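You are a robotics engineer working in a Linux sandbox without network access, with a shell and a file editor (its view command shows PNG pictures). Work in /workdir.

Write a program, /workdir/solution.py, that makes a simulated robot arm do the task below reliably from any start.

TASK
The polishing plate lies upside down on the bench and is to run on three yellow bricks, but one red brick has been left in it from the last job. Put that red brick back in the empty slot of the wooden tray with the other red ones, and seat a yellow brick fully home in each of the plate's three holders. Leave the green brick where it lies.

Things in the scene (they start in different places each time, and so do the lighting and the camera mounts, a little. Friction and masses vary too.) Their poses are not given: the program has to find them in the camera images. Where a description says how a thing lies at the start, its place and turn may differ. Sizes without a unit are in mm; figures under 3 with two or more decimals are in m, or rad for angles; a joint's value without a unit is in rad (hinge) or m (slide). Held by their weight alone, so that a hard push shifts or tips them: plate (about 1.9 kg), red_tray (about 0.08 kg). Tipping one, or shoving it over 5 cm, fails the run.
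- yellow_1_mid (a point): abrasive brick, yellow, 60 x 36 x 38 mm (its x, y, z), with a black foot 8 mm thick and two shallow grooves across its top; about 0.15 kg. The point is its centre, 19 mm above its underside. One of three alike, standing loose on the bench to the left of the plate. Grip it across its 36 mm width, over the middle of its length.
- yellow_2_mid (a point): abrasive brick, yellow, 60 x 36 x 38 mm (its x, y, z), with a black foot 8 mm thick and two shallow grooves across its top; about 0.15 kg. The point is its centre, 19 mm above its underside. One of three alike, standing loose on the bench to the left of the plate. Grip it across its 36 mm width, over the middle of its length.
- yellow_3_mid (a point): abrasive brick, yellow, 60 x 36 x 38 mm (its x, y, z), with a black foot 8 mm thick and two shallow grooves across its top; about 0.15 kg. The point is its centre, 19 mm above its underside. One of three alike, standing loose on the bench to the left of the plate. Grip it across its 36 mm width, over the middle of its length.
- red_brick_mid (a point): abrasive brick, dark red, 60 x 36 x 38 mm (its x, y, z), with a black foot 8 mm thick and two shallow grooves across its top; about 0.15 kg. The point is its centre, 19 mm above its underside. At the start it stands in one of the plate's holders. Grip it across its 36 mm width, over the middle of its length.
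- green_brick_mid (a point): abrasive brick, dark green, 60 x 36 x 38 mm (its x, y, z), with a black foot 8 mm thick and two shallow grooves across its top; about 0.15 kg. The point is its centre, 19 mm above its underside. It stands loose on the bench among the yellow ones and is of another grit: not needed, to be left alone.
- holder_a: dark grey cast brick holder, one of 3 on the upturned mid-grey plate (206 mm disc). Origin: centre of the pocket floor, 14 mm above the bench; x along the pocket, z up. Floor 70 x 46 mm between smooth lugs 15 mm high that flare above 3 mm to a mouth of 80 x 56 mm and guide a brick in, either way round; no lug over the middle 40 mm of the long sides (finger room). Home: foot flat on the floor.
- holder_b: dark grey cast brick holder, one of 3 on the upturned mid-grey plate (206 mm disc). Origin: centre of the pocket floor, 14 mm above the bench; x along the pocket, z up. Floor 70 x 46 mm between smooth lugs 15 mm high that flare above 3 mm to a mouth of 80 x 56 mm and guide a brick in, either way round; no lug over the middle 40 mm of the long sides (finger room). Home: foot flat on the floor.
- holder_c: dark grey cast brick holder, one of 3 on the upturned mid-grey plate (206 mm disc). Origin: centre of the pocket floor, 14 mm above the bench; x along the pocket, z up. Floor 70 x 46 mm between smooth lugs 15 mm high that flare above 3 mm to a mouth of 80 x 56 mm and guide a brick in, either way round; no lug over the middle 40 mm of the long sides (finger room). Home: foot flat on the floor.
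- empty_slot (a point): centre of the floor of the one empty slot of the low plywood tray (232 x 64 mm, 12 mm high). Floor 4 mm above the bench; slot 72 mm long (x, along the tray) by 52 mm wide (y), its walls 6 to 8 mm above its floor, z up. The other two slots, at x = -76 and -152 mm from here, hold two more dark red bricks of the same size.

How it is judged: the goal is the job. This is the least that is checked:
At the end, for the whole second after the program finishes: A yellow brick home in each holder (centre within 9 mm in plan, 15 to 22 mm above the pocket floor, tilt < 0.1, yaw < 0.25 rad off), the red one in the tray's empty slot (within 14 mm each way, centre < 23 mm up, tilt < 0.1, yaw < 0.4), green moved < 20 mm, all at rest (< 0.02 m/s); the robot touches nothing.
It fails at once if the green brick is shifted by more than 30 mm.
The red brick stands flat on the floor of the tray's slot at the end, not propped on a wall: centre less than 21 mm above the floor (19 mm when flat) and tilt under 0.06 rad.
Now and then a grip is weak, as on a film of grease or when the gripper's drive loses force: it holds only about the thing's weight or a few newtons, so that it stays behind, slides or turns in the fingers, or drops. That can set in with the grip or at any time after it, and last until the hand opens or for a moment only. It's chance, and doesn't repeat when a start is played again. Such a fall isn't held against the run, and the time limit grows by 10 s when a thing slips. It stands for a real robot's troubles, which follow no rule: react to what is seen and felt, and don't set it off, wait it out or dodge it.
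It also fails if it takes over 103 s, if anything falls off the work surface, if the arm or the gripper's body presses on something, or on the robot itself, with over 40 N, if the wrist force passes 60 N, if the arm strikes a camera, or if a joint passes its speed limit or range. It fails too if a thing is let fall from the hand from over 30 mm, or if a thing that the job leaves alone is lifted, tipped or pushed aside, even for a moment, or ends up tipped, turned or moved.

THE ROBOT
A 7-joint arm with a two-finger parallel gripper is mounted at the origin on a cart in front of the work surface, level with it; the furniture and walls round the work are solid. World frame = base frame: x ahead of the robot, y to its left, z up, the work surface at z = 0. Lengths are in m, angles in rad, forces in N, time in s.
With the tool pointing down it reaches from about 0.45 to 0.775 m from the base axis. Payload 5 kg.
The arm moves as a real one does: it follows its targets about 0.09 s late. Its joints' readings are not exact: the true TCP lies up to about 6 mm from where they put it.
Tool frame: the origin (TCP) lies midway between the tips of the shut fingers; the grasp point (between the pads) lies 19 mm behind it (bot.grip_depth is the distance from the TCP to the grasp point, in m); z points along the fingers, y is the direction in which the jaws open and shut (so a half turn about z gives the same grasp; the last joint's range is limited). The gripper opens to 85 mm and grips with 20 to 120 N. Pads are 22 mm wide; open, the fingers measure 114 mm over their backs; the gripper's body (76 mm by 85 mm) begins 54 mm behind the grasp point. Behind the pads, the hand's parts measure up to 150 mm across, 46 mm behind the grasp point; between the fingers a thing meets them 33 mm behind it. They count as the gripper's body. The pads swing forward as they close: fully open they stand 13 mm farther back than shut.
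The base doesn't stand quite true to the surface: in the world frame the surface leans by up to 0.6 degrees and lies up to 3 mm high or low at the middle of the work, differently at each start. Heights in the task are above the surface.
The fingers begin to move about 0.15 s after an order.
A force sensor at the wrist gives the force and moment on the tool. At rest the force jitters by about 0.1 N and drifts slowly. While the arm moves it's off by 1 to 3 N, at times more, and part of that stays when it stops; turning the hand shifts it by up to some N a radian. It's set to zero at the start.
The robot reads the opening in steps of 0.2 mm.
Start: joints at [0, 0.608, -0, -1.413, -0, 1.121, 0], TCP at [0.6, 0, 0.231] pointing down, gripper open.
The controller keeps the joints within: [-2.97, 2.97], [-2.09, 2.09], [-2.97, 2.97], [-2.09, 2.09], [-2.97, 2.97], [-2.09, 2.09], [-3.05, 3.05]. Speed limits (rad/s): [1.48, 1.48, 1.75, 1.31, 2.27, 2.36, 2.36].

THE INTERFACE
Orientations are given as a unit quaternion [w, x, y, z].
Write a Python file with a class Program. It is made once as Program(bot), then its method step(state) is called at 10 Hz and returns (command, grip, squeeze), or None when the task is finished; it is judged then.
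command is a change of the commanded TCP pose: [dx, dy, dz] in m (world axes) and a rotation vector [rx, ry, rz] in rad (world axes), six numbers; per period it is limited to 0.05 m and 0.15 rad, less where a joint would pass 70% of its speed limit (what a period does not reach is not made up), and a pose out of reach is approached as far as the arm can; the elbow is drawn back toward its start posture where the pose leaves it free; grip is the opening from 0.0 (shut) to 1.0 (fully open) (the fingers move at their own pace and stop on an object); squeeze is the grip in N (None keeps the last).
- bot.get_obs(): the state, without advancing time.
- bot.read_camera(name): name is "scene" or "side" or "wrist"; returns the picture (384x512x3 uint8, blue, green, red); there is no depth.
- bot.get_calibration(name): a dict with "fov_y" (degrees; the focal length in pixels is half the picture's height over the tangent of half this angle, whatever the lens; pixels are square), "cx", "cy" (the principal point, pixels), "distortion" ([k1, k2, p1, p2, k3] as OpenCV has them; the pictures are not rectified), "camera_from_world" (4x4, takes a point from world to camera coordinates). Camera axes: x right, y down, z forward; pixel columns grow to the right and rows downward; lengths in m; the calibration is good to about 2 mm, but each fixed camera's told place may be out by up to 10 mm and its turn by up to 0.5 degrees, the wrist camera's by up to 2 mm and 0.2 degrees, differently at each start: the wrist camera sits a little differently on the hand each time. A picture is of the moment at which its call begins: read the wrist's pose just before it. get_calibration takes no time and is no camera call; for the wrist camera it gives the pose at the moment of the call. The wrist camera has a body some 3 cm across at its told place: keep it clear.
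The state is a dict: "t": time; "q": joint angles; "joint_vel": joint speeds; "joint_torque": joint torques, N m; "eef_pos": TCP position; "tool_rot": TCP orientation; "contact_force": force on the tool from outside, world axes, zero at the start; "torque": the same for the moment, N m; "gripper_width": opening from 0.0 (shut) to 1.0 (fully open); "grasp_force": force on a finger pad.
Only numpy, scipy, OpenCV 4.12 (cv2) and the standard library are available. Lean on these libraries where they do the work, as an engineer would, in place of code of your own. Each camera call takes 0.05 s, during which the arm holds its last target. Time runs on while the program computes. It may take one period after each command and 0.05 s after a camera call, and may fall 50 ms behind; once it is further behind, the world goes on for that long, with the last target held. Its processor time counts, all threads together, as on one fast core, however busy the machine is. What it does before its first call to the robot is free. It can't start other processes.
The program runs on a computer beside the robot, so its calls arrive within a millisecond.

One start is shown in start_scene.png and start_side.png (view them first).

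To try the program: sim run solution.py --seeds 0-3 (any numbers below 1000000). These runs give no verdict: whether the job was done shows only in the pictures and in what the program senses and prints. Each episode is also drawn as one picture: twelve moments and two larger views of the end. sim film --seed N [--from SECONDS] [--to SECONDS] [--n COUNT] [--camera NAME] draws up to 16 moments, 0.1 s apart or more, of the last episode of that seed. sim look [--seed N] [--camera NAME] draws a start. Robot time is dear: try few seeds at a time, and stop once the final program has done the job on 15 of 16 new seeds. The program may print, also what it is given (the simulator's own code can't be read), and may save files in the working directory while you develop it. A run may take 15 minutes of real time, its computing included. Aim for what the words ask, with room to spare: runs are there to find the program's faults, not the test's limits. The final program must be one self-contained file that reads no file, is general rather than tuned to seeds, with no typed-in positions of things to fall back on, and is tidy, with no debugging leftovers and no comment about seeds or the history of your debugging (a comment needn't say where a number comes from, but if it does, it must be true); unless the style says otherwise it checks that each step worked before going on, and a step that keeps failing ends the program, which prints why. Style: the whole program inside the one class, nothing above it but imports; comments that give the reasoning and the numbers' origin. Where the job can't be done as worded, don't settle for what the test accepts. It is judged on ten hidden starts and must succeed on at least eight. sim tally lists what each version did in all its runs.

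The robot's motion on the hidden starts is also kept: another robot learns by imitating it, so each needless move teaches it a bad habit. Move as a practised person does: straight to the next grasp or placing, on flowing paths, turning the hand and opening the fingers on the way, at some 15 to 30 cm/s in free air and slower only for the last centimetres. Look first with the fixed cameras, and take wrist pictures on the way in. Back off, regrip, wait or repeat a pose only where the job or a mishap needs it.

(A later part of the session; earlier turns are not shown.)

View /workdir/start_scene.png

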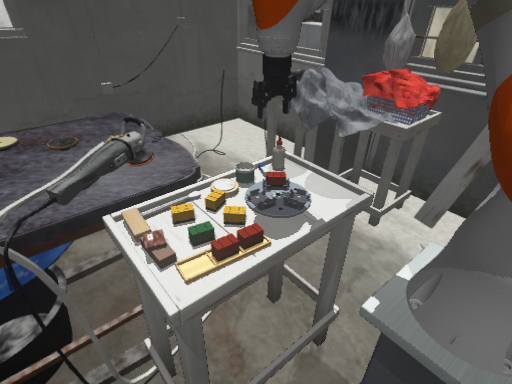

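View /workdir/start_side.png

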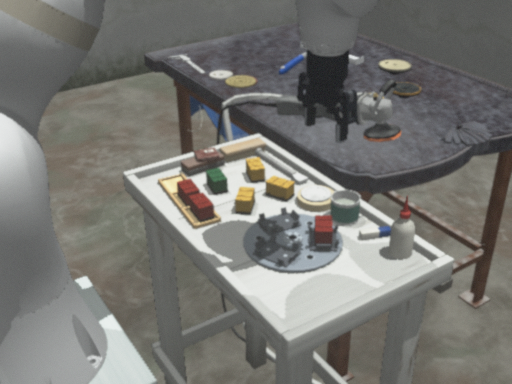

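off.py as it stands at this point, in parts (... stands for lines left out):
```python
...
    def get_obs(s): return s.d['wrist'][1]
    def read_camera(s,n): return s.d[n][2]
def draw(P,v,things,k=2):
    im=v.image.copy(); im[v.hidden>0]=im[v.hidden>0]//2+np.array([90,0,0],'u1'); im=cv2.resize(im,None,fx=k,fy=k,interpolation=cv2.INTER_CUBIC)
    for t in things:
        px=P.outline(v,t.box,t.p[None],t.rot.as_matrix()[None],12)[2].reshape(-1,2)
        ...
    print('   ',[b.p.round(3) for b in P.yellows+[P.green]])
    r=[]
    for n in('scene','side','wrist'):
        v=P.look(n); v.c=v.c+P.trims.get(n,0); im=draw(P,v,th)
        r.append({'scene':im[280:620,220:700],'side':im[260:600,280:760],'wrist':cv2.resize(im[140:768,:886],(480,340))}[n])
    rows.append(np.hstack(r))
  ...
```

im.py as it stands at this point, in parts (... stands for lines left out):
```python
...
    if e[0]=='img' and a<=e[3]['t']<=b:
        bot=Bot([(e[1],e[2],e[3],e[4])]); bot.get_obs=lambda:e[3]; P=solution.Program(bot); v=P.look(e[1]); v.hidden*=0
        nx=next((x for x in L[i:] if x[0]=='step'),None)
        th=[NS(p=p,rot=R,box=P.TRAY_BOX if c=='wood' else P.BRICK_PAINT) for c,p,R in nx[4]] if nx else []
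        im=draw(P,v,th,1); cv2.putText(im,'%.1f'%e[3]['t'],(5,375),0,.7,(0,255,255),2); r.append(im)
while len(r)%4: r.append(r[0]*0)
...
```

```bash
cd /workdir; cp solution.py v1.py; cat > solution.py <<'E'
from itertools import combinations, permutations, product
from types import SimpleNamespace

import cv2
import numpy as np
from scipy.ndimage import map_coordinates
from scipy.optimize import least_squares
from scipy.spatial.transform import Rotation


class Program:
    """Moves the red brick from the polishing plate to its tray and seats the three yellow ones.

    All three cameras look once before the arm moves. The plate is found by its holes and bolts,
    the bricks and the tray by fitting boxes to their coloured outlines. Every later move is one
    rounded arch, trimmed by wrist pictures taken on the way. Those pictures share the arm's own
    position error, so it drops out. The job is a generator that yields one command a period.

    A pose is a position p and a Rotation rot. A brick's frame is at its centre, the tray's on the
    floor of the empty slot, the plate's on the bench under the hub. Units are m, rad, N and s.
    """

    DT = 0.1
    UP = np.array([0.0, 0.0, 1.0])
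    DOWNWARD = Rotation.from_rotvec([np.pi, 0, 0])   # the tool pointing down, at zero yaw
    STROKE = 0.085

    # From the task's description; boxes and floors are given by their half sizes.
    BRICK = np.array([0.030, 0.018, 0.019])
    HOLDER_FLOOR = np.array([0.035, 0.023])
    SLOT_FLOOR = np.array([0.036, 0.026])
    SLOT_PITCH = 0.076
    HOLDER_HEIGHT = 0.014
    PLATE_RADIUS = 0.103

    # Measured in wrist pictures: the holders lie tangent to this circle, 120 degrees apart.
    HOLDER_RADIUS = 0.062
    # Hue and its tolerance in degrees. Hue and saturation hardly change in shadow.
    HUES = {"yellow": (43, 14), "red": (1, 14), "green": (140, 32), "wood": (38, 18)}

    # The least squeeze holds a 1.5 N brick many times over, and lets it slide in the pads
    # rather than overload the wrist should it land early.
    SQUEEZE = 20.0
    # Contact is very stiff (about 65 N/mm measured), too stiff to feel for the floor gently at
    # 10 Hz. Heights are seen to a millimetre or two, so a brick is let go this far above it.
    GAP = 0.002
    SPEED = 0.28
    ACCEL = 0.8
    # Metres of path that a radian about world x, y, z counts for. Yaw stays at 1.2 rad/s, under
    # the 1.5 allowed; leaning is slower, because it swings the whole arm about the TCP.
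    LEVER = np.array([0.6, 0.6, 0.23])
    MAX_LEAN = 0.65   # at this lean the gripper's body still passes over a standing brick
    MAX_TRIES = 6     # enough to turn an upside-down brick in two goes and still lose it twice

    def __init__(self, bot):
        self.bot = bot
        self.job = self.work()
        self.state = None
        self.period = self.DT
        self.last = np.zeros(6)
        self.opening = self.STROKE
        self.released = None   # a brick that was let go and is yet to be checked
        self.stray = None      # a brick that had a mishap, and is dealt with first
        self.white, self.trims = {}, {}
        # The outlines as the cameras see them, sized from wrist pictures at known heights: a
        # brick's coloured body is a little slimmer than its black foot.
        self.brick_shape = self.box([0, 0, 0.004], [0.0288, 0.01665, 0.015])
        self.tray_shape = self.box([-self.SLOT_PITCH, 0, 0.001], [0.1155, 0.0315, 0.005])

    def step(self, state):
        if self.state is None:
            self.target, self.target_rot = self.hand(state)
        else:
            self.period = state["t"] - self.state["t"]
        self.state = state
        try:
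            return next(self.job, None)
        except RuntimeError as reason:
            self.say(f"stopped, because {reason}")
            return None

    def say(self, text):
        print(f"{self.state['t']:5.1f} s: {text}")

    # ------------------------------------------------------------------ the job

    def work(self):
        self.survey()
        while True:
            if any(brick.home is None for brick in self.movable):
                yield from self.transfer(*self.plan())
                continue
            if self.released is None:
                self.say("done: all four bricks were seen home")
                return
            goal = self.target + 0.07 * self.UP, self.target_rot
            if (yield from self.travel(lambda: goal, watch=lambda left: self.check_released())):
                yield from self.recover(self.stray, "was not seen home")

    def plan(self):
        """The next brick, its home and the hand's yaw at both, for the least travel and turning
        over all that is left to do. A half turn gives the same grip, so each stop has two yaws."""
        waiting = [brick for brick in self.movable if brick.home is None]
        holders = self.free_homes(self.yellows[0])
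        seats = {home: self.seat(home) for home in holders + ["slot"]}
        # The red brick has to leave its holder before the holders can be filled.
        first = next((b for b in (self.stray, self.red) if any(b is w for w in waiting)), None)
        best = (np.inf,)
        for order, homes in product(permutations(waiting), permutations(holders)):
            if first is not None and order[0] is not first:
                continue
            homes = iter(homes)
            jobs = [(brick, "slot" if brick is self.red else next(homes)) for brick in order]
            stops = [stop for brick, home in jobs for stop in ((brick.p, brick.rot), seats[home])]
            places = np.array([self.target] + [p for p, _ in stops])
            bearing = np.arctan2(places[1:, 1], places[1:, 0])
            twist = (np.array([self.yaw_of(rot) for _, rot in stops]) - bearing) % np.pi
            twist = twist - np.pi * np.array(list(product((0, 1), repeat=len(stops))))
            turns = np.abs(np.diff(twist + bearing, axis=1, prepend=self.yaw_of(self.target_rot)))
            ways = np.linalg.norm(np.diff(places[:, :2], axis=0), axis=1)
            barred = (np.abs(twist) > 2.2) | (turns > 2.6)   # inside what can_reach() allows
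            cost = np.sum(np.maximum(ways, turns * self.LEVER[2]) + 0.05 * turns + 10 * barred, 1)
            if cost.min() < best[0]:
                best = (cost.min(), *jobs[0], *(twist + bearing)[cost.argmin(), :2])
        return best[1:]

    def transfer(self, brick, home, pick_yaw, place_yaw):
        """One try at bringing a brick home, or at standing it up if it lies on the wrong face."""
        grip = self.choose_grip(brick, pick_yaw)
        trouble = yield from self.fetch(brick, grip)
        if trouble == "misplaced":
            yield from self.recover(self.stray, "was not seen home")
        elif trouble:
            yield from self.recover(brick, trouble)
        elif not grip.direct:
            trouble = yield from self.carry(brick, grip, self.choose_spot(brick, grip))
            yield from self.recover(brick, trouble or "was set down to be gripped afresh")
        else:
            flip = self.choose_flip(home, grip, place_yaw)

            def seat():
                p, rot = self.seat(home)
                return p, rot * flip

            trouble = yield from self.carry(brick, grip, seat, home)
            if trouble:
                yield from self.recover(brick, trouble, glance=True)
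            else:
                brick.home, self.released = home, brick

    def fetch(self, brick, grip):
        """Goes to the brick and closes on it. Returns None, or what went wrong."""
        # Path left at the two pictures; at the second the tips can still stop above the brick.
        marks, seen = [0.10, 0.06], []

        def watch(left):
            if self.check_released():
                return "misplaced"
            if marks and left < marks[0] and self.released is None:
                marks.pop(0)
                view = self.look("wrist", brick)
                if brick is self.red:
                    self.update_plate(view)
                sway = 0 if self.lies_flat(brick.rot) else 0.05
                seen.append(self.update([view], brick, [0.005, 0.005, 0.002, sway, sway, 0.15]))
                if not marks and not any(seen):
                    return "is not where it was expected"
            if left == 0:
                self.opening = 0.0   # the fingers start late, so they meet the brick as the arm stops

        def aim():
            return brick.p + brick.rot.apply(grip.p), brick.rot * grip.rot

        self.opening = grip.opening
        # Pass well above everything, which also gives the camera its view; a regrip needs less.
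        nearby = np.linalg.norm((brick.p - self.target)[:2]) < 0.03
        height = brick.p[2] + 0.045 if nearby and grip.direct else max(self.plate.p[2] + 0.095, brick.p[2] + 0.06)
        trouble = yield from self.travel(aim, height, watch, axial=True)
        if trouble:
            return trouble
        for _ in range(8):   # the fingers take 0.3 s to close on a brick
            yield self.hold()
            if self.state["grasp_force"] > self.SQUEEZE / 2:
                break
        else:
            return "is not held firmly"
        # The pads read about 0.5 mm under size. The tolerance tells the width from the height.
        if abs(self.width() + 0.0005 - grip.width) > 0.0014:
            return f"measures {self.width() * 1000:.1f} mm in the fingers"

    def carry(self, brick, grip, seat, home=None):
        """Takes the gripped brick to the pose seat() and lets go. Returns None, or what went wrong."""
        source = brick.p, brick.rot
        held = SimpleNamespace(p=-grip.rot.inv().apply(grip.p), rot=grip.rot.inv())
        start = self.target
        due = ["lifted"] + ["ahead"] * (home == "slot") + ["above"] * (home is not None)

        def aim_at(place):
            p, rot = place
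            rot = rot * held.rot.inv()
            return p + self.GAP * self.UP - rot.apply(held.p), rot

        def feel(left):
            if self.width() < grip.width - 0.004:
                return "slipped out of the fingers"
            if left < 0.03 and self.state["contact_force"][2] > 7:   # the reading is good to 3 N
                return "landed"

        def watch(left):
            trouble = feel(left)
            if trouble:
                return trouble
            # Just off its place a poor grip is cheap to mend. Further on, the seat is the nearest
            # safe place, and the hand makes up for what the brick has slid.
            at_source = np.linalg.norm((self.target - start)[:2]) < 0.012 and left > 0.08
            if at_source and self.state["grasp_force"] < self.SQUEEZE / 3:
                return "weak"
            ready = {"lifted": self.target[2] > start[2] + 0.025, "ahead": left < 0.14, "above": left < 0.045}
            if due and ready[due[0]]:
                view = self.look("wrist", brick)
                if self.update_held(view, brick, held) and at_source:
                    return "weak"
                if due.pop(0) != "lifted":
                    self.update_home(self.look_past(view, held), home)

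        for _ in range(3):
            height = self.carry_height(brick, held, aim_at(seat()))
            trouble = yield from self.travel(lambda: aim_at(seat()), height, watch, end_speed=0.012)
            if trouble != "met something on the way":
                break
            self.say(f"the {brick.colour} brick {trouble}")
            goal = self.target + 0.03 * self.UP, self.target_rot
            yield from self.travel(lambda: goal)
        else:
            raise RuntimeError(f"the way of the {brick.colour} brick stays blocked")
        if trouble == "weak":
            yield from self.travel(lambda: aim_at(source), watch=feel, end_speed=0.012)
            trouble = "was slipping and was put back"
        brick.p, brick.rot = min((source, seat()), key=lambda pose: np.linalg.norm((pose[0] - self.target)[:2]))
        self.opening = grip.opening
        for _ in range(8):
            if self.width() > grip.width + 0.004:
                return None if trouble == "landed" else trouble
            yield self.hold()
        raise RuntimeError("the fingers do not open")

    def check_released(self):
        """On the way up, checks that the brick just let go is home. Returns True if it is not."""
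        brick = self.released
        if brick is None or self.target[2] < brick.p[2] + 0.03:
            return False
        self.released = None
        view = self.look("wrist", brick)
        self.update_home(view, brick.home)
        if self.update([view], brick, [0.004, 0.004, 0.004, 0.04, 0.04, 0.1]) and self.is_home(brick, brick.home):
            return False
        brick.home, self.stray = None, brick
        return True

    def is_home(self, brick, home):
        """A foot that lies within the floor has nothing to be propped on. In plan that is seen to
        about 1.5 mm, far better than height or tilt, which only need to rule out a gross error."""
        p, rot = self.seat(home)
        foot = rot.inv().apply(brick.p + brick.rot.apply(self.corners(0, self.BRICK)[::2]) - p)
        floor = self.SLOT_FLOOR if home == "slot" else self.HOLDER_FLOOR
        return (np.all(np.abs(foot[:, :2]) < floor + 0.0015) and abs(brick.p[2] - p[2]) < 0.006
                and brick.rot.apply(self.UP)[2] > np.cos(0.13))

    def recover(self, brick, trouble, glance=False):
        """After a mishap: backs off, finds the brick again and notes whether it is home."""
        self.say(f"the {brick.colour} brick {trouble}")
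        self.stray = brick
        brick.tries += 1
        self.opening = max(self.width(), 0.056)
        found = False
        if glance and np.linalg.norm((brick.p - self.target)[:2]) < 0.03:
            # It can only have fallen a short way, and most likely stands right under the hand.
            goal = np.r_[self.target[:2], max(self.target[2], brick.p[2] + 0.045)], self.target_rot
            yield from self.travel(lambda: goal)
            yield self.hold()
            found = self.update([self.look("wrist", brick)], brick, [0.005, 0.005, 0.001, 0, 0, 0.2], share=0.85)
        centre = self.target
        for _ in range(3):
            if found:
                break
            # Upright and high enough for a wide view, with the camera rather than the fingers over
            # the place, and within the arm's reach.
            rot = self.turn(self.yaw_of(self.target_rot)) * self.DOWNWARD
            xy = (centre - rot.apply([0.03, 0, 0]))[:2]
            goal = np.r_[xy * np.clip(np.linalg.norm(xy), 0.46, 0.72) / np.linalg.norm(xy), 0.15], rot
            yield from self.travel(lambda: goal, self.target[2] + 0.05, axial=True)
            self.opening = self.STROKE
            yield self.hold()
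            found = self.search(brick)
            centre = brick.p
        if not found:
            raise RuntimeError(f"the {brick.colour} brick cannot be found")
        brick.home = next((home for home in self.free_homes(brick) if self.is_home(brick, home)), None)
        if brick.home is None and brick.tries >= self.MAX_TRIES:
            raise RuntimeError(f"{brick.tries} tries did not bring the {brick.colour} brick home")

    def free_homes(self, brick):
        if brick is self.red:
            return ["slot"]
        return [k for k in range(3) if all(other.home != k for other in self.yellows)]

    def seat(self, home):
        """The pose of a brick that is home in the slot or in holder 0, 1 or 2."""
        if home == "slot":
            return self.tray.p + self.BRICK[2] * self.UP, self.tray.rot
        rot = self.plate.rot * self.turn(home * 2 * np.pi / 3)
        centre = self.plate.p + rot.apply([self.HOLDER_RADIUS, 0, self.HOLDER_HEIGHT + self.BRICK[2]])
        return centre, rot * self.turn(np.pi / 2)

    # ------------------------------------------------------------------ grips and room

    def choose_grip(self, brick, yaw):
        """The best tool pose in the brick's frame. For a standing brick that is straight down,
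        across the width, over the middle, with the tips 11 mm above the underside. The other
        choices serve a brick that fell: it may be hemmed in, or need turning onto its foot."""
        boxes, grips = self.obstacles(brick), []
        for axis, sign, lean in product((1, 0), (1, -1), np.array([0, 0.5, -0.5, 1, -1]) * self.MAX_LEAN):
            jaw = brick.rot.apply(sign * np.eye(3)[axis])
            if abs(jaw[2]) > 0.6:
                continue
            down = jaw * jaw[2] - self.UP
            down /= np.linalg.norm(down)
            rot = Rotation.from_matrix(np.c_[np.cross(jaw, down), jaw, down]) * Rotation.from_rotvec([0, lean, 0])
            needed = abs(self.lean_to_stand(rot.inv() * brick.rot))
            direct = axis == 1 and needed < 0.3   # leaning further, a pad would meet the lugs
            cost = (0.3 * abs(lean) + needed + 0.1 * abs(self.wrap(self.yaw_of(rot) - yaw))
                    + (0 if direct else 1 + 2 * max(0, needed - self.MAX_LEAN)))
            width = 2 * self.BRICK[axis]
            for (depth, shallow), (slide, off_centre), (slack, tight) in product(
                    ((0.008, 0), (-0.002, 0.5)), ((0, 0), (0.011, 0.6), (-0.011, 0.6)), ((0.020, 0), (0.010, 0.4))):
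                grips.append(SimpleNamespace(
                    tip=[slide, 0, depth], tool=rot, width=width, opening=width + slack, direct=direct,
                    cost=cost + shallow + off_centre + tight))
        # The cheapest grip with 3 mm to spare; failing that, the one with the most room.
        best, best_room = None, -0.002
        for grip in sorted(grips, key=lambda grip: grip.cost):
            p = brick.p + grip.tool.apply(grip.tip)
            if self.can_reach(p, grip.tool):
                room = self.room(p + grip.tool.apply(self.hand_points(grip.opening)), boxes).min()
                if room > best_room:
                    best, best_room = grip, room
                if room > 0.003:
                    break
        if best is None:
            raise RuntimeError(f"there is no room to grip the {brick.colour} brick")
        best.rot = brick.rot.inv() * best.tool
        best.p = best.rot.apply(best.tip)
        return best

    def choose_flip(self, home, grip, yaw):
        """Which way round the brick goes in: the way nearer the planned yaw that the arm can do."""
        p, rot = self.seat(home)

        def cost(flip):
            tool = rot * flip * grip.rot
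            return 10 * (not self.can_reach(p, tool)) + abs(self.wrap(self.yaw_of(tool) - yaw))

        return min((self.turn(0.0), self.turn(np.pi)), key=cost)

    def choose_spot(self, brick, grip):
        """A free place on the bench to set a brick down, turned as near upright as the hand can
        lean. Let go on its edge it drops onto the nearer face, which after a quarter turn is its
        foot. Only the part of the bench that the job's own things enclose is known to be clear."""
        boxes = self.obstacles(brick)
        lean = np.clip(self.lean_to_stand(grip.rot.inv()), -self.MAX_LEAN, self.MAX_LEAN)
        leaning = self.DOWNWARD * Rotation.from_rotvec([0, lean, 0])
        corners = grip.rot.inv().apply(self.corners(0, self.BRICK))
        tip = grip.rot.inv().apply(grip.p)
        spots = self.bench_grid(-leaning.apply(corners)[:, 2].min(), 0.012)
        spots = spots[[cv2.pointPolygonTest(self.work_area, spot[:2].tolist(), True) > 0.012 for spot in spots]]
        # 55 mm round the centre leaves room for the open fingers whichever way the brick settles.
        ring = 0.055 * self.turn(np.arange(12) * np.pi / 6).apply([1, 0, 0]) - 0.008 * self.UP
        cramped = np.maximum(0, 0.004 - self.room(spots[:, None] + np.r_[ring, ring / 2], boxes)).sum(1)
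        cost = np.linalg.norm(spots - brick.p, axis=1) + 10 * cramped
        points = np.r_[self.hand_points(grip.opening) + tip, corners, corners / 2]
        options = [(cost[k] + 0.1 * abs(turn), spots[k], self.turn(self.yaw_of(self.target_rot) + turn) * leaning)
                   for k in np.argsort(cost)[:60] for turn in np.arange(-5, 6) * np.pi / 6]
        for _, spot, tool in sorted(options, key=lambda option: option[0]):
            if self.can_reach(spot + tool.apply(tip), tool):
                placed = spot + 0.004 * self.UP + tool.apply(points)
                if self.room(placed, boxes).min() > 0.003:
                    return lambda: (spot, tool * grip.rot.inv())
        raise RuntimeError(f"there is no room to set the {brick.colour} brick down")

    @staticmethod
    def lean_to_stand(held_rot):
        """The lean about the jaw axis that stands a brick held like this on its foot."""
        x, _, z = held_rot.apply([0, 0, 1])
        return np.arctan2(x, -z)

    def can_reach(self, p, rot):
        """Judges the elbow, wrist and last joint. The arm is taken for an iiwa 14 (shoulder 0.36
        high, links 0.42 and 0.40, wrist to TCP 0.30), which agrees with the stated start pose."""
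        axis = rot.apply(self.UP)
        wrist = p - 0.30 * axis - 0.36 * self.UP
        span = np.linalg.norm(wrist)
        if not 0.412 < span < 0.79:
            return False
        bearing = np.arctan2(wrist[1], wrist[0])
        slope = np.arcsin(wrist[2] / span) - np.arccos((span ** 2 + 0.40 ** 2 - 0.42 ** 2) / (2 * span * 0.40))
        forearm = self.turn(bearing).apply([np.cos(slope), 0, np.sin(slope)])
        twist = self.wrap(self.yaw_of(rot) - bearing)
        # Moves take the short way round, so a long turn would pass through the joint's stop.
        now = self.wrap(self.yaw_of(self.target_rot) - np.arctan2(self.target[1], self.target[0]))
        return 0.25 < np.arccos(forearm @ axis) < 1.95 and abs(twist) < 2.4 and abs(
            self.yaw_of(rot) - bearing - self.wrap(self.yaw_of(rot) - bearing) + twist - now) < 2.9

    def hand_points(self, opening):
        """Points on the pads, the linkage, the body and the camera, in the tool's frame."""
        pads = product((-0.011, 0, 0.011), (opening / 2, opening / 2 + 0.012), (0, -0.015, -0.030))
        links = product((-0.019, 0.019), (opening / 2 + 0.01, opening / 2 + 0.03), (-0.048, -0.065))
        body = product((-0.038, 0, 0.038), (0.015, 0.043), (-0.073, -0.11))
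        side = np.array([*pads, *links, *body])
        return np.r_[side, side * [1, -1, 1], self.corners(self.camera, 0.018)]

    def obstacles(self, brick):
        """Everything known but this brick, as boxes (centre, rotation, half sizes)."""
        boxes = [(p, rot, self.BRICK) for p, rot, _ in self.other_bricks(brick)]
        boxes.append((self.tray.p + self.tray.rot.apply([-self.SLOT_PITCH, 0, 0.002]), self.tray.rot,
                      [0.116, 0.032, 0.006]))
        for k in range(3):
            p, rot = self.seat(k)
            # The lugs at a holder's two ends, with the 40 mm of finger room between them.
            boxes += [(p + rot.apply([x, 0, -0.0115]), rot, [0.011, 0.030, 0.0075]) for x in (-0.031, 0.031)]
        return boxes

    def room(self, points, boxes):
        """Each point's distance from the bench, the plate and the boxes; negative inside them."""
        offset = points - self.plate.p
        off_plate = np.linalg.norm(offset[..., :2], axis=-1) - self.PLATE_RADIUS
        room = np.minimum(offset[..., 2], np.maximum(off_plate, offset[..., 2] - self.HOLDER_HEIGHT))
        for p, rot, half in boxes:
            room = np.minimum(room, np.max(np.abs((points - p) @ rot.as_matrix()) - half, -1))
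        return room

    def carry_height(self, brick, held, goal):
        """The TCP height that takes the brick 22 mm over all that stands near its way: enough for
        a brick that has slid in the fingers, and no more, so that a fall stays short."""
        way = np.linspace(self.target[:2], goal[0][:2], 20)
        top = max([self.plate.p[2] + 0.03] + [
            p[2] + np.abs(rot.as_matrix()[2]) @ half for p, rot, half in self.obstacles(brick)
            if np.linalg.norm(way - p[:2], axis=1).min() < 0.085])
        corners = held.p + held.rot.apply(self.corners(0, self.BRICK))
        hang = max(-rot.apply(corners)[:, 2].min() for rot in (self.target_rot, goal[1], self.DOWNWARD))
        return max(top + 0.022 + hang, self.target[2] + 0.02)

    # ------------------------------------------------------------------ motion

    def travel(self, aim, height=0.0, watch=lambda left: None, axial=False, end_speed=0.04):
        """Moves to aim(), by way of the given height, blending in any change of aim() as it goes.
        watch(path left) runs each period and can end the move by returning a reason."""
        goal, goal_rot = aim()
        places, rots, lefts = self.route(goal, goal_rot, height, axial, end_speed)
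        trim = np.zeros(6)
        for k, left in enumerate(lefts):
            self.resync()
            force = np.linalg.norm(self.state["contact_force"])
            # A contact that the move starts from takes three periods to die away.
            trouble = watch(left) or (k > 2 and force > 14 and "met something on the way")
            if trouble:
                if force > 7:   # take back the part of the command that the arm has not yet done
                    yield self.command(self.state["eef_pos"] + 0.0005 * self.UP, self.target_rot)
                elif self.last[2] >= 0:   # ease off, unless heading down towards something
                    yield self.command(self.target + 0.4 * self.last[:3], self.target_rot)
                return trouble
            p, rot = aim()
            wanted = np.r_[p - goal, (rot * goal_rot.inv()).as_rotvec()]
            trim += (wanted - trim) * max(0.5, 1 / (len(lefts) - k))
            for _ in range(20):
                yield self.command(places[k] + trim[:3], Rotation.from_rotvec(trim[3:]) * rots[k])
                if self.shortfall() < 0.005:
                    break
                self.resync()   # the joints could not keep up: catch up before going further
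            else:
                raise RuntimeError("the arm cannot follow its path")

    def route(self, p, rot, height, axial, end_speed):
        """An arch with rounded corners from the present target to (p, rot), one pose a period.
        Its legs are plumb, or along the tool if axial; the hand turns on the part between them."""
        start = np.r_[self.target, 0, 0, 0]
        end = np.r_[p, (rot * self.target_rot.inv()).as_rotvec() * self.LEVER]
        points = [start]
        for point, tool in ((start, self.target_rot), (end, rot)):
            if height > point[2] + 0.002:
                back = -tool.apply(self.UP) if axial else self.UP
                points.append(point + np.r_[back * (height - point[2]) / back[2], 0, 0, 0])
        points.append(end)
        path, u = [start[None]], np.linspace(0, 1, 25)[:, None]
        for k in range(1, len(points) - 1):
            # A parabola takes up to 48 mm of each leg, leaving the first and last quarter straight.
            corner, ends = points[k], []
            for other in (k - 1, k + 1):
                leg = points[other] - corner
                share = 0.75 if other in (0, len(points) - 1) else 0.5
                ends.append(corner + leg * min(share, 0.048 / (np.linalg.norm(leg) + 1e-9)))
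            path.append((1 - u) ** 2 * ends[0] + 2 * u * (1 - u) * corner + u ** 2 * ends[1])
        path = np.vstack(path + [end[None]])
        lengths = np.linalg.norm(np.diff(path, axis=0).reshape(-1, 2, 3), axis=2).max(1)
        s = np.r_[0, np.cumsum(lengths + 1e-7)]
        fine = np.linspace(0, s[-1], max(20, int(s[-1] / 0.002)))
        path = np.array([np.interp(fine, s, column) for column in path.T]).T

        # Speed: 1.1 m/s2 in bends, 0.2 m/s to or from the base (the elbow's limit), and a taper
        # over the last centimetres; then the acceleration limit between any two points.
        tangent = np.gradient(path[:, :3], fine, axis=0)
        bend = np.linalg.norm(np.gradient(tangent, fine, axis=0), axis=1)
        radial = np.abs(np.sum(tangent[:, :2] * path[:, :2], 1)) / np.linalg.norm(path[:, :2], axis=1)
        speed = np.min([np.sqrt(1.1 / (bend + 1e-6)), 0.2 / (radial + 1e-6), end_speed + 4 * (s[-1] - fine)], 0)
        speed = np.r_[0.01, np.minimum(speed[1:], self.SPEED)]
        speed = np.sqrt(np.min(speed ** 2 + 2 * self.ACCEL * np.abs(fine[:, None] - fine), 1))
        times = np.r_[0, np.cumsum(2 * np.diff(fine) / (speed[1:] + speed[:-1]))]
        ticks = np.linspace(0, times[-1], int(np.ceil(times[-1] / self.DT)) + 1)[1:]
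        poses = np.array([np.interp(ticks, times, column) for column in np.c_[path, s[-1] - fine].T]).T
        return poses[:, :3], Rotation.from_rotvec(poses[:, 3:6] / self.LEVER) * self.target_rot, poses[:, 6]

    def command(self, p, rot):
        """One period's order, kept inside the interface's limits so that the target stays known."""
        move, spin = p - self.target, (rot * self.target_rot.inv()).as_rotvec()
        move *= min(1, 0.04 / (np.linalg.norm(move) + 1e-12))
        spin *= min(1, 0.145 / (np.linalg.norm(spin) + 1e-12))
        self.target, self.target_rot = self.target + move, Rotation.from_rotvec(spin) * self.target_rot
        self.last = np.r_[move, spin]
        return self.last, self.opening / self.STROKE, self.SQUEEZE

    def hold(self):
        return self.command(self.target, self.target_rot)

    def slack(self):
        """How far the controller's target is from ours, as it drops what a joint cannot do. The
        arm trails its target by 0.78 of the last command (measured), give or take 0.15."""
        if self.period > 0.17:   # a long computation gave the arm time to catch up
            return np.zeros(6)
        p, rot = self.hand(self.state)
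        error = np.r_[p - self.target, (rot * self.target_rot.inv()).as_rotvec()] + 0.78 * self.last
        for part, noise in ((slice(0, 3), 0.001), (slice(3, 6), 0.004)):
            noise += 0.15 * np.linalg.norm(self.last[part])
            error[part] *= max(0, 1 - noise / (np.linalg.norm(error[part]) + 1e-12))
        return error

    def shortfall(self):
        return np.linalg.norm(self.slack() * np.r_[1, 1, 1, self.LEVER])

    def resync(self):
        error = 0.7 * self.slack()
        self.target, self.target_rot = self.target + error[:3], Rotation.from_rotvec(error[3:]) * self.target_rot

    def width(self):
        return self.state["gripper_width"] * self.STROKE

    # ------------------------------------------------------------------ finding things

    def survey(self):
        """The first look. The wrist camera has the plate under it; the fixed cameras, once lined
        up with it on the red brick, show the rest of the bench."""
        scene, side, wrist = views = [self.look(name) for name in ("scene", "side", "wrist")]
        self.camera = wrist.hand[1].inv().apply(wrist.eye - wrist.hand[0])
        self.find_plate(wrist)
        seats = [self.seat(k) for k in range(3)]
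        tops = np.array([p + rot.apply(self.corners(0.012 * self.UP, self.BRICK / 2)) for p, rot in seats])
        redness = self.sample(self.paint(wrist, "red"), self.project(wrist, tops)).mean(1)
        if redness.max() < 0.12:
            raise RuntimeError("no red brick is to be seen in the plate")
        self.red = self.new_brick("red", *seats[redness.argmax()])
        self.update([wrist], self.red, [0.004, 0.004, 0.001, 0, 0, 0.1])
        self.line_up(scene)
        self.line_up(side)
        self.yellows = self.find_bricks(views, "yellow", 3)
        self.green, = self.find_bricks(views, "green", 1)
        self.find_tray(views)
        self.movable = [self.red] + self.yellows
        rim = self.plate.p + self.turn(np.arange(12) * np.pi / 6).apply([self.PLATE_RADIUS, 0, 0])
        corners = [p + rot.apply(self.corners(0, half)) for p, rot, half in self.obstacles(None)]
        self.work_area = cv2.convexHull(np.vstack([rim, *corners])[:, :2].astype(np.float32))

    def new_brick(self, colour, p=None, rot=None):
        return SimpleNamespace(colour=colour, p=p, rot=rot, shape=self.brick_shape, samples=10, home=None, tries=0)

    def other_bricks(self, brick):
        """Pose and colour of every brick but this one, with the two that stay in the tray."""
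        spare = [(self.tray.p + self.tray.rot.apply([-k * self.SLOT_PITCH, 0, self.BRICK[2]]), self.tray.rot, "red")
                 for k in (1, 2)]
        return spare + [(b.p, b.rot, b.colour) for b in self.movable + [self.green] if b is not brick]

    def line_up(self, view):
        """A fixed camera's told pose may be 10 mm and 0.5 degrees out, about 10 pixels in all.
        Over so small a bench that is nearly a plain shift of the picture."""
        _, _, pixels, normal, length = self.outline(
            view, self.brick_shape, self.red.p[None], self.red.rot.as_matrix()[None], 8)
        shifts = np.mgrid[-14:14.1:0.5, -14:14.1:0.5].reshape(2, -1).T
        pixels, paint = pixels + shifts[:, None, None], self.paint(view, "red")
        contrast = self.sample(paint, pixels - normal) - self.sample(paint, pixels + normal)
        self.trims[view.name] = shifts[np.argmax(contrast.mean(2) @ length)]
        view.c = view.c + self.trims[view.name]

    def bench_grid(self, z, step=0.006):
        """Points at a height above the bench, over all of it that the arm could work on."""
        return np.mgrid[0.36:0.80:step, -0.45:0.48:step, 0:1].reshape(3, -1).T + (self.plate.p[2] + z) * self.UP

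    def find_bricks(self, views, colour, count):
        """Tries standing bricks at the places where both fixed cameras see the colour."""
        grid = self.bench_grid(self.BRICK[2])
        level = np.min([self.sample(cv2.blur(self.paint(view, colour), (7, 7)), self.project(view, grid))
                        for view in views[:2]], 0)
        places, yaws = grid[np.argsort(-level)[:110 * count]], np.arange(10) * np.pi / 10
        p, R = np.repeat(places, len(yaws), 0), np.tile(self.turn(yaws).as_matrix(), (len(places), 1, 1))
        order = np.argsort(-self.match(views, self.new_brick(colour), p, R))
        bricks = []
        while len(bricks) < count:
            if not len(order):
                raise RuntimeError(f"only {len(bricks)} of {count} {colour} bricks are to be seen")
            brick = self.new_brick(colour, p[order[0]], Rotation.from_matrix(R[order[0]]))
            if self.update(views, brick, [0.006, 0.006, 0.002, 0, 0, 0.2], share=0.3):
                bricks.append(brick)
            order = order[np.linalg.norm(p[order] - p[order[0]], axis=1) > 0.045]
        return bricks

    def find_tray(self, views):
        """The empty slot is bare wood with two red bricks in a row behind it."""
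        def level(colour, points):
            return np.min([self.sample(self.paint(view, colour), self.project(view, points)) for view in views[:2]], 0)

        self.tray = SimpleNamespace(colour="wood", shape=self.tray_shape, samples=24)
        grid, turns = self.bench_grid(0.004), self.turn(np.radians(np.arange(0, 360, 4)))
        places = grid[level("wood", grid) > 0.15]
        score = sum(np.minimum(level("red", places[:, None] + turns.apply([x - k * self.SLOT_PITCH, 0, 0.026])), 0.4)
                    for k in (1, 2) for x in (-0.02, 0, 0.02))
        place, turn = np.unravel_index(np.argsort(-score, axis=None)[:300], score.shape)
        if len(place):
            best = np.argmax(self.match(views, self.tray, places[place], turns[turn].as_matrix()))
            self.tray.p, self.tray.rot = places[place[best]], turns[int(turn[best])]
            if self.update(views, self.tray, [0.008, 0.008, 0.002, 0, 0, 0.08], share=0.25):
                return
        raise RuntimeError("the tray is not to be seen")

    def search(self, brick):
        """Finds a brick that may lie anywhere, on any face or propped on something. Returns True
        if the wrist camera bears the result out; if not, it is still the best place to look next."""
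        views = [self.look(name, brick) for name in ("scene", "side", "wrist")]
        self.update_plate(views[2])
        grid = np.vstack([self.bench_grid(z) for z in np.arange(0.019, 0.07, 0.008)])
        level = 0
        for view in views:
            size = int(0.03 * view.f / np.linalg.norm(view.eye - self.plate.p * [1, 0, 0] - self.target * [0, 1, 0]))
            paint = np.where(view.hidden, 0.08, self.paint(view, brick.colour) ** 2)
            level = level + self.sample(cv2.blur(paint, (size, size)), self.project(view, grid), 0.08)

        # Lying on each face and propped at a third and two thirds of a quarter turn, at 24 yaws.
        # The brick's half-turn symmetry leaves one of each pair of opposite faces to try.
        lies = [(k * np.pi / 6, 0) for k in range(7)] + [(0, k * np.pi / 6) for k in range(1, 6)]
        lies += [(0.4, 0.4), (0.4, -0.4), (np.pi / 2, 0.5), (np.pi / 2, -0.5)]
        R = Rotation.from_euler("xyz", [(*lie, k * np.pi / 12) for lie in lies for k in range(24)]).as_matrix()
        nudges = np.r_[np.zeros((1, 3)), 0.006 * np.eye(3), -0.006 * np.eye(3)]
        R = np.repeat(R, len(nudges), 0)
        guesses, floor = [], 0.7 * level.max()
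        while level.max() > floor and len(guesses) < 3 * len(lies):
            near = np.linalg.norm(grid - grid[level.argmax()], axis=1) < 0.04
            centre = np.average(grid[near], 0, np.maximum(level[near] - 0.8 * level.max(), 0))
            level[near] = 0
            p = centre + np.tile(nudges, (len(R) // len(nudges), 1)) - 0.004 * R[:, :, 2]
            score = self.likelihood(views, brick, p, R, 0.005).reshape(len(lies), -1)
            best = score.argmax(1) + np.arange(len(lies)) * score.shape[1]
            guesses += [(score.flat[k], p[k], Rotation.from_matrix(R[k])) for k in best]
        fits = []
        for _, p, rot in sorted(guesses, key=lambda guess: -guess[0])[:10]:
            guess, sway = self.new_brick(brick.colour, p, rot), 0 if self.lies_flat(rot) else 0.2
            for reach in (0.010, 0.004):
                guess.p, guess.rot, _, _ = self.fit(views, guess, [0.006] * 3 + [sway, sway, 0.2], reach=reach)
            score = self.likelihood(views, brick, guess.p[None], guess.rot.as_matrix()[None], 0.002)[0]
            # A free tilt can always fit a little better, so a brick lying flat gets a head start.
            fits.append((score + 0.06 * (sway == 0), guess.p, guess.rot))
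        _, brick.p, brick.rot = max(fits, key=lambda fit: fit[0])
        sway = 0 if self.lies_flat(brick.rot) else 0.03
        return self.update(views[2:], brick, [0.003, 0.003, 0.002, sway, sway, 0.1], least=22)

    def likelihood(self, views, brick, p, R, reach):
        """match(), less a penalty where the foot would show but the picture is not black, and for
        a corner under the bench. The coloured body alone looks much the same on any side."""
        score = self.match(views, brick, p, R, reach)
        # Points on the foot, each with its outward normal scaled by its share of the sole's area.
        foot = [([x, s * 0.018, -0.015], [0, s * 0.074, 0]) for x in (-0.02, 0, 0.02) for s in (-1, 1)]
        foot += [([s * 0.03, y, -0.015], [s * 0.067, 0, 0]) for y in (-0.009, 0.009) for s in (-1, 1)]
        foot += [([x, y, -0.019], [0, 0, -0.167]) for x in (-0.02, 0, 0.02) for y in (-0.009, 0.009)]
        points, normals = np.array(foot).transpose(1, 0, 2)[:, None] @ R.transpose(0, 2, 1)
        points = points + p[:, None]
        for view in views:
            sight = view.eye - points
            shown = np.maximum(np.sum(normals * sight, -1), 0) / np.linalg.norm(sight, axis=-1)
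            wrong = np.clip(np.maximum((view.value - 45) / 60, 3 * self.paint(view, brick.colour) - 0.6), 0, 1)
            score -= np.sum(shown * self.sample(wrong * (1 - view.hidden), self.project(view, points)), 1)
        lowest = p[:, 2] - np.abs(R[:, 2]) @ self.BRICK - self.plate.p[2]
        return score - 30 * np.maximum(0, -0.004 - lowest)

    def update_home(self, view, home):
        if home == "slot":
            self.update([view], self.tray, [0.004, 0.004, 0.002, 0, 0, 0.04], least=20)
        else:
            self.update_plate(view)

    def update_held(self, view, brick, held):
        """Measures how the brick sits in the fingers. Returns True if it has slid or turned."""
        p, rot = view.hand
        seen = self.new_brick(brick.colour, p + rot.apply(held.p), rot * held.rot)
        # The pads leave it free to slide along x and z and to pivot about y.
        if not self.update([view], seen, [0.006, 0.0015, 0.006, 0, 0.08, 0], frame=rot, share=0.7, least=20):
            return False
        shift, pivot = rot.inv().apply(seen.p - p) - held.p, rot.inv() * seen.rot * held.rot.inv()
        # This picture gives depth to about 2 mm and pivot to 0.05; the grip itself was known better.
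        slid, turned = abs(shift[2]) > 0.0035 or abs(shift[0]) > 0.005, pivot.magnitude() > 0.12
        held.p = held.p + shift * ([1, 1, 1] if slid or turned else [0, 1, 0])
        if turned:
            held.rot = pivot * held.rot
        return slid or turned

    def look_past(self, view, held):
        """The same picture with the brick in the hand marked as hiding what is behind it."""
        p, rot = view.hand
        self.hide(view, p + rot.apply(held.p + held.rot.apply(self.corners(0, self.BRICK))))
        return view

    # ------------------------------------------------------------------ the plate

    def plate_marks(self):
        """Places, radii and signs (dark -1, bright 1) of the hub's bore, the three holes and the two
        bolts in each pocket floor, as triangulated from wrist pictures. They show even in shadow."""
        marks = [([0, 0, 0.016], 0.0072, -1)]
        for k in range(3):
            rot = self.turn(k * 2 * np.pi / 3)
            marks.append((rot.apply([-0.070, 0, 0.010]), 0.006, -1))
            marks += [(rot.apply([self.HOLDER_RADIUS, y, self.HOLDER_HEIGHT]), 0.0045, 1) for y in (-0.02, 0.02)]
        return [np.array(column) for column in zip(*marks)]

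    def plan_view(self, view, centre, step, n):
        """The level plane round a point as seen from above. In log brightness a shadow is an offset."""
        grid = np.mgrid[-n:n + 1, -n:n + 1, 0:1][..., 0].transpose(1, 2, 0) * step
        return np.log(self.sample(view.value, self.project(view, centre + grid), 100.0) + 5)

    def find_plate(self, view):
        """Tries every dark spot as the hub, at every turn, against the pattern of the marks."""
        step, n, centre = 0.002, 130, np.r_[self.target[:2], 0.012]
        plan, spots = self.plan_view(view, centre, step, n), {}
        # The caps keep one strong spot from outvoting the pattern.
        for sign, operation, size, cap in ((-1, cv2.MORPH_BLACKHAT, 11, 0.5), (1, cv2.MORPH_TOPHAT, 7, 0.2)):
            disc = cv2.getStructuringElement(cv2.MORPH_ELLIPSE, (size, size))
            spots[sign] = np.minimum(cv2.GaussianBlur(cv2.morphologyEx(plan, operation, disc), (0, 0), 1.2), cap)
        hubs, turns = np.argwhere(spots[-1] > 0.25), self.turn(np.radians(np.arange(0, 120, 2)))
        places, _, signs = self.plate_marks()
        score = sum(map_coordinates(spots[sign], (hubs[:, None] + turns.apply(place)[:, :2] / step).T, order=1)
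                    for place, sign in zip(places, signs))
        for _ in range(min(score.size, 8)):
            turn, hub = np.unravel_index(score.argmax(), score.shape)
            self.plate = SimpleNamespace(p=np.r_[centre[:2] + (hubs[hub] - n) * step, 0], rot=turns[int(turn)])
            if self.update_plate(view, (0.01, 0.01, 0.01, 0.1)) >= 4:
                return
            score[:, np.linalg.norm(hubs - hubs[hub], axis=1) < 3] = 0
        raise RuntimeError("the plate is not to be seen")

    def update_plate(self, view, spread=(0.002, 0.002, 0.0007, 0.02)):
        """Centres a disc on each mark in sight and fits x, y, z and yaw to them, within about
        spread of the old pose. Returns the number of marks that agree."""
        step, n, reach = 0.0006, 18, 10
        radii = np.hypot(*np.mgrid[-n:n + 1, -n:n + 1]) * step
        places, pixels = [], []
        for place, radius, sign in zip(*self.plate_marks()):
            centre = self.plate.p + self.plate.rot.apply(place)
            if self.sample(view.hidden, self.project(view, centre[None]), 1, 0)[0]:
                continue
            disc = np.clip((radius - radii) / 0.002 + 0.5, 0, 1) * sign
            score = np.nan_to_num(cv2.matchTemplate(
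                self.plan_view(view, centre, step, n + reach), disc.astype(np.float32), cv2.TM_CCOEFF_NORMED,
                mask=(radii < radius + 0.003).astype(np.float32)), posinf=0)
            peak = np.array(np.unravel_index(score.argmax(), score.shape))
            if score.max() > 0.88 and 0 < peak.min() and peak.max() < 2 * reach:
                around = np.array([[score[tuple(peak + k * e)] for e in np.eye(2, dtype=int)] for k in (-1, 0, 1)])
                places.append(centre - self.plate.p)
                pixels.append(self.project(view, centre + np.r_[peak - reach + self.vertex(*around), 0] * step))
        if len(places) < 2:
            return 0

        def cost(x):   # the marks are good to about 0.4 pixels
            points = self.plate.p + (x * spread)[:3] + self.turn(x[3] * spread[3]).apply(places)
            return np.r_[(self.project(view, points) - pixels).ravel() / 0.4, x]

        result = least_squares(cost, np.zeros(4), loss="soft_l1")
        agree = np.sum(np.abs(result.fun[:-4]).reshape(-1, 2).max(1) < 2.5)
        if agree >= 2:
            change = result.x * spread
            self.plate.p, self.plate.rot = self.plate.p + change[:3], self.turn(change[3]) * self.plate.rot
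        return agree

    # ------------------------------------------------------------------ fitting outlines

    def box(self, centre, half):
        """A box's faces, and its edges with the two faces that meet there. The underside gets no
        normal, so that it never counts as a coloured face: on a brick it is the black foot."""
        normals = np.array([side * axis for axis in np.eye(3) for side in (-1, 1)])
        pairs = np.array([(i, j) for i, j in combinations(range(6), 2) if i // 2 != j // 2])
        middles = normals[pairs].sum(1)
        return SimpleNamespace(faces=centre + normals * half, normals=normals * (normals[:, 2:] > -1), pairs=pairs,
                               middles=centre + middles * half, halves=(1 - np.abs(middles)) * half)

    def outline(self, view, shape, p, R, count):
        """For many poses at once, the edges that bound the coloured faces in sight: for each its
        pose's number, sample points (own frame, pixels), outward normal and length in the picture."""
        eye = np.einsum("nij,ni->nj", R, view.eye - p)
        facing = (eye @ shape.normals.T > np.sum(shape.faces * shape.normals, 1))[:, shape.pairs]
        pose, edge = np.nonzero(facing[..., 0] ^ facing[..., 1])
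        along = 0.9 * ((2 * np.arange(count)[:, None] + 1) / count - 1)   # short of the blurred corners
        local = shape.middles[edge, None] + along * shape.halves[edge, None]
        face = shape.faces[shape.pairs[edge, facing[pose, edge, 1].astype(int)], None]
        pixels = self.project(view, np.hstack([face, local]) @ R[pose].transpose(0, 2, 1) + p[pose, None])
        span = pixels[:, -1] - pixels[:, 1]
        length = np.linalg.norm(span, axis=1) + 1e-9
        normal = span[:, ::-1] * [1, -1] / length[:, None]
        normal *= np.sign(np.sum(normal * (pixels[:, 1] - pixels[:, 0]), 1))[:, None]
        return pose, local, pixels[:, 1:], normal[:, None], length

    def match(self, views, thing, p, R, reach=0.005):
        """Scores poses by how much more colour lies just inside their outlines than just outside."""
        total = np.zeros(len(p))
        for view in views:
            pose, _, pixels, normal, length = self.outline(view, thing.shape, p, R, 4)
            step = normal * (reach * view.f / np.linalg.norm(view.eye - p[pose], axis=1))[:, None, None]
            paint = self.paint(view, thing.colour)
            contrast = self.sample(paint, pixels - step) - self.sample(paint, pixels + step)
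            contrast *= 1 - self.sample(view.hidden, pixels, 1, 0)
            total += np.bincount(pose, contrast.mean(1) * length, len(p)) / (np.bincount(pose, length, len(p)) + 1e-9)
        return total

    def edges(self, view, thing, p, rot, reach):
        """Looks across the expected outline for where the colour really ends. Returns the model
        points that found an edge, those edges' pixels and normals, and how many were in sight."""
        _, local, pixels, normal, _ = self.outline(view, thing.shape, p[None], rot.as_matrix()[None], thing.samples)
        normal = np.broadcast_to(normal, pixels.shape).reshape(-1, 2)
        local, pixels = local.reshape(-1, 3), pixels.reshape(-1, 2)
        n = max(3, int(reach * view.f / np.linalg.norm(view.eye - p)))
        steps = np.arange(-n - 4, n + 5)
        lines = pixels[:, None] + steps[:, None] * normal[:, None]
        paint = self.sample(self.paint(view, thing.colour), lines)
        hidden = self.sample(view.hidden, lines, 1, 0) > 0
        if thing.colour == "wood":   # the red bricks stand in front of parts of the tray's rim
            hidden |= self.sample(self.paint(view, "red"), lines) > 0.25
        fall = (paint[:, 3:-5] - paint[:, 5:-3]) * np.exp(-0.5 * (steps[4:-4] / n) ** 2)
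        # Saturation picks the edge, but shifts it towards the darker side. Chroma blurs evenly,
        # so its steepest drop close by is the true place.
        rows, near = np.arange(len(paint))[:, None], 4 + fall.argmax(1)[:, None] + np.arange(-3, 4)
        chroma = (paint * (self.sample(view.value, lines) + 8))[rows, near]
        drop = chroma[:, :-2] - chroma[:, 2:]
        peak = 1 + drop[:, 1:-1].argmax(1)[:, None]
        offset = steps[near[rows, peak + 1]] + self.vertex(*(drop[rows, peak + k] for k in (-1, 0, 1)))
        in_sight = ~hidden[:, n + 2:n + 7].any(1)
        found = in_sight & (fall.max(1) > 0.08) & ~hidden[rows, near[:, 2:5]].any(1)
        return local[found], (pixels + offset * normal)[found], normal[found], in_sight.sum()

    def fit(self, views, thing, spread, frame=Rotation.identity(), reach=0.010):
        """Fits a pose to the edges in three narrowing rounds. spread is how far the old pose may be
        out, along and about the frame's axes. Returns the pose, and the number of edge points
        within 1.2 pixels of it and of those in sight."""
        def pose(x):
            shift, turn = frame.apply((x * spread).reshape(2, 3))
            return thing.p + shift, Rotation.from_rotvec(turn) * thing.rot

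        def misses(x):
            p, rot = pose(x)
            return np.concatenate([np.sum((self.project(view, local @ rot.as_matrix().T + p) - pixels) * normal, 1)
                                   for view, (local, pixels, normal, _) in zip(views, found)])

        def cost(x):   # linear about the round's start; beyond scale pixels a miss loses weight
            miss = miss0 + slope @ (x - x0)
            return np.r_[0.5 * miss / (1 + (miss / scale) ** 2) ** 0.25, x]

        x0 = np.zeros(6)
        for width, scale in ((reach, 4.0), (reach / 2, 1.5), (0.002, 0.8)):
            found = [self.edges(view, thing, *pose(x0), width) for view in views]
            miss0 = misses(x0)
            slope = np.array([(misses(x0 + 0.01 * e) - miss0) / 0.01 for e in np.eye(6)]).T
            x0 = least_squares(cost, x0, method="lm", max_nfev=70).x
        return *pose(x0), np.sum(np.abs(misses(x0)) < 1.2), sum(f[3] for f in found)

    def update(self, views, thing, spread, frame=Rotation.identity(), share=0.55, least=14):
        """fit(), taken over only if enough of the outline in sight agrees. Returns whether it was."""
        p, rot, agree, in_sight = self.fit(views, thing, spread, frame)
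        if agree < max(least, share * in_sight):
            return False
        thing.p, thing.rot = p, rot
        return True

    # ------------------------------------------------------------------ pictures

    def look(self, name, brick=None):
        """Takes a picture. If it is of one brick, others of its colour are masked out."""
        cal, state = self.bot.get_calibration(name), self.bot.get_obs()
        image = self.bot.read_camera(name)
        R, t = cal["camera_from_world"][:3, :3], cal["camera_from_world"][:3, 3]
        if name not in self.white:   # the brightest parts of the first picture are the white bench
            pixels = image[::4, ::4].reshape(-1, 3)
            white = np.median(pixels[pixels.min(1) >= np.percentile(pixels.min(1), 85)], 0)
            self.white[name] = (white.mean() / white).astype(np.float32)
        hue, saturation, value = cv2.split(
            cv2.cvtColor(cv2.GaussianBlur(image * self.white[name], (0, 0), 0.6), cv2.COLOR_BGR2HSV))
        view = SimpleNamespace(
            name=name, R=R, t=t, eye=-R.T @ t, hand=self.hand(state), lens=cal["distortion"],
            f=image.shape[0] / 2 / np.tan(np.radians(cal["fov_y"]) / 2),
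            c=np.array([cal["cx"], cal["cy"]]) + self.trims.get(name, 0),
            hue=hue, value=value, saturation=saturation * value / (value + 8),   # damps the noise in black
            hidden=np.zeros(value.shape, np.uint8), paints={})
        if name == "wrist":
            self.hide_gripper(view, state["gripper_width"] * self.STROKE)
        if brick is not None:
            for p, rot, colour in self.other_bricks(brick):
                if colour == brick.colour:
                    self.hide(view, p + rot.apply(self.corners(0, self.BRICK)), 3 if name == "wrist" else 1)
        return view

    def hide_gripper(self, view, width):
        """Masks the palm, the pads and the links, sized to cover them in wrist pictures."""
        view.hidden[310:] = 1
        p, rot = view.hand
        back = 0.013 * (width / self.STROKE) ** 2   # the pads swing back as they open
        for side, (out, behind, half) in product((-1, 1), ((0.004, 0.019, [0.011, 0.004, 0.019]),
                                                           (0.016, 0.052, [0.013, 0.020, 0.010]),
                                                           (0.030, 0.060, [0.013, 0.020, 0.008]))):
            self.hide(view, p + rot.apply(self.corners([0, side * (width / 2 + out), -behind - back], half)))

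    def hide(self, view, points, margin=3):
        hull = cv2.convexHull(self.project(view, points).clip(-2000, 2000).round().astype(np.int32))
        cv2.fillConvexPoly(view.hidden, hull, 1)
        cv2.polylines(view.hidden, [hull], True, 1, 2 * margin)

    def paint(self, view, colour):
        """The picture's saturation where it has this hue, fading to 0 elsewhere."""
        if colour not in view.paints:
            hue, tolerance = self.HUES[colour]
            off = np.abs(view.hue - hue)
            view.paints[colour] = view.saturation * np.clip(2 - 1.4 * np.minimum(off, 360 - off) / tolerance, 0, 1)
        return view.paints[colour]

    @staticmethod
    def project(view, points):
        """World points to pixels. These lenses have radial distortion only; the clamps keep points
        far out of view from folding back into the picture."""
        cam = points @ view.R.T + view.t
        xy = cam[..., :2] / np.maximum(cam[..., 2:], 0.01)
        r2 = np.minimum(xy[..., :1] ** 2 + xy[..., 1:] ** 2, 2.0)
        k1, k2, _, _, k3 = view.lens
        return view.c + view.f * xy * (1 + r2 * (k1 + r2 * (k2 + r2 * k3)))

    @staticmethod
    def sample(image, pixels, outside=0.0, order=1):
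        return map_coordinates(image, [pixels[..., 1], pixels[..., 0]], order=order, cval=outside)

    # ------------------------------------------------------------------ geometry

    @staticmethod
    def hand(state):
        return np.array(state["eef_pos"]), Rotation.from_quat(state["tool_rot"], scalar_first=True)

    @staticmethod
    def turn(yaw):
        return Rotation.from_rotvec(np.multiply.outer(yaw, [0.0, 0.0, 1.0]))

    @staticmethod
    def yaw_of(rot):
        x, y, _ = rot.apply([1, 0, 0])
        return np.arctan2(y, x)

    @staticmethod
    def wrap(angle):
        return (angle + np.pi) % (2 * np.pi) - np.pi

    @staticmethod
    def lies_flat(rot):
        return np.abs(rot.as_matrix()[2]).max() > np.cos(0.01)

    @staticmethod
    def corners(centre, half):
        """A box's eight corners; the even ones are its underside."""
        return centre + np.array(list(product((-1, 1), repeat=3))) * half

    @staticmethod
    def vertex(before, at, after):
        """Where the parabola through three samples peaks, counted from the middle one."""
        return np.clip(0.5 * (after - before) / np.maximum(2 * at - before - after, 1e-6), -1, 1)
E
python3 - <<'E'
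s=open('solution.py').read()
s=s.replace('''        return 0.25 < np.arccos(forearm @ axis) < 1.95 and abs(twist) < 2.4 and abs(
            self.yaw_of(rot) - bearing - self.wrap(self.yaw_of(rot) - bearing) + twist - now) < 2.9
''','''        turn = twist + bearing - now - heading
        return 0.25 < np.arccos(forearm @ axis) < 1.95 and abs(twist) < 2.4 and abs(turn) < 2.9
''').replace('''        now = self.wrap(self.yaw_of(self.target_rot) - np.arctan2(self.target[1], self.target[0]))
''','''        heading = np.arctan2(self.target[1], self.target[0])
        now = self.wrap(self.yaw_of(self.target_rot) - heading)
''')
# yaw continuous about the bearing in plan()
s=s.replace('''        best = (np.inf,)
        for order, homes''','''        best = (np.inf,)
        for order, homes''')
s=s.replace('''        heading = np.arctan2(self.target[1], self.target[0])
        now = self.wrap(self.yaw_of(self.target_rot) - heading)
        turn = twist + bearing - now - heading
''','''        turn = twist + bearing - self.wound_yaw()
''').replace("prepend=self.yaw_of(self.target_rot)","prepend=self.wound_yaw()").replace('''    def hand_points(''','''    def wound_yaw(self):
        """The hand's yaw, counted on past a half turn where the last joint has wound that far."""
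        bearing = np.arctan2(self.target[1], self.target[0])
        return bearing + self.wrap(self.yaw_of(self.target_rot) - bearing)

    def hand_points(''')
open('solution.py','w').write(s)
E
cat > wrap.txt <<'E'


import pickle as _pk, time as _tm, os as _os
_Base = Program
class _Bot:
    def __init__(s, bot, f): s.b=bot; s.f=f; s.grip_depth=bot.grip_depth
    def get_calibration(s,n): s.c=s.b.get_calibration(n); return s.c
    def get_obs(s): s.o=s.b.get_obs(); return s.o
    def read_camera(s,n):
        im=s.b.read_camera(n); _pk.dump(('img',n,s.c,s.o,im),s.f); return im
class Program(_Base):
    def __init__(s, bot):
        s._n='/workdir/data/run_%s.pkl'%_os.urandom(2).hex(); s._f=open(s._n,'wb'); print(s._n)
        super().__init__(_Bot(bot,s._f))
    def step(s, st):
        r=super().step(st)
        th=[(b.colour,b.p,b.rot) for b in getattr(s,'yellows',[])+[getattr(s,k) for k in('red','green','tray') if hasattr(s,k)]]
        _pk.dump(('step',st,r,s.target.copy(),th),s._f); s._f.flush(); return r
    def is_home(s,b,h):
        r=super().is_home(b,h); p,rot=s.seat(h)
        s.say('  home? %s %s off %s yaw %.2f tilt %.2f'%(h,r,(rot.inv().apply(b.p-p)*1000).round(1),s.wrap(2*(s.yaw_of(b.rot)-s.yaw_of(rot)))/2,np.arccos(min(1,b.rot.apply(s.UP)[2])))); return r
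    def choose_grip(s,b,y):
        g=super().choose_grip(b,y)
        if g.cost>.05 or not g.direct: s.say('  grip %s open %.3f direct %s cost %.2f axis %s brick %s up %s'%(g.tip,g.opening,g.direct,g.cost,g.tool.apply(s.UP).round(2),b.p.round(3),b.rot.apply(s.UP).round(2)))
        return g
    def update_held(s,v,b,h):
        p=h.p; r=super().update_held(v,b,h)
        if r: s.say('  slid %s rot %s'%(((h.p-p)*1000).round(1),s.lean_to_stand(h.rot).round(2)))
        return r
    def update(s,views,t,*a,**k):
        r=super().update(views,t,*a,**k)
        if not r: s.say('  update failed: '+t.colour+str(a[0]))
        return r
E
sed -i 's/im=v.image.copy()/im=P.bot.read_camera(v.name).copy()/; s/t\.box/t.shape/; s/v.c=v.c+P.trims.get(n,0); //' off.py
sed -i "s/box=P.TRAY_BOX if c=='wood' else P.BRICK_PAINT/shape=P.tray_shape if c=='wood' else P.brick_shape/" im.py
OMP_NUM_THREADS=1 python3 off.py
```

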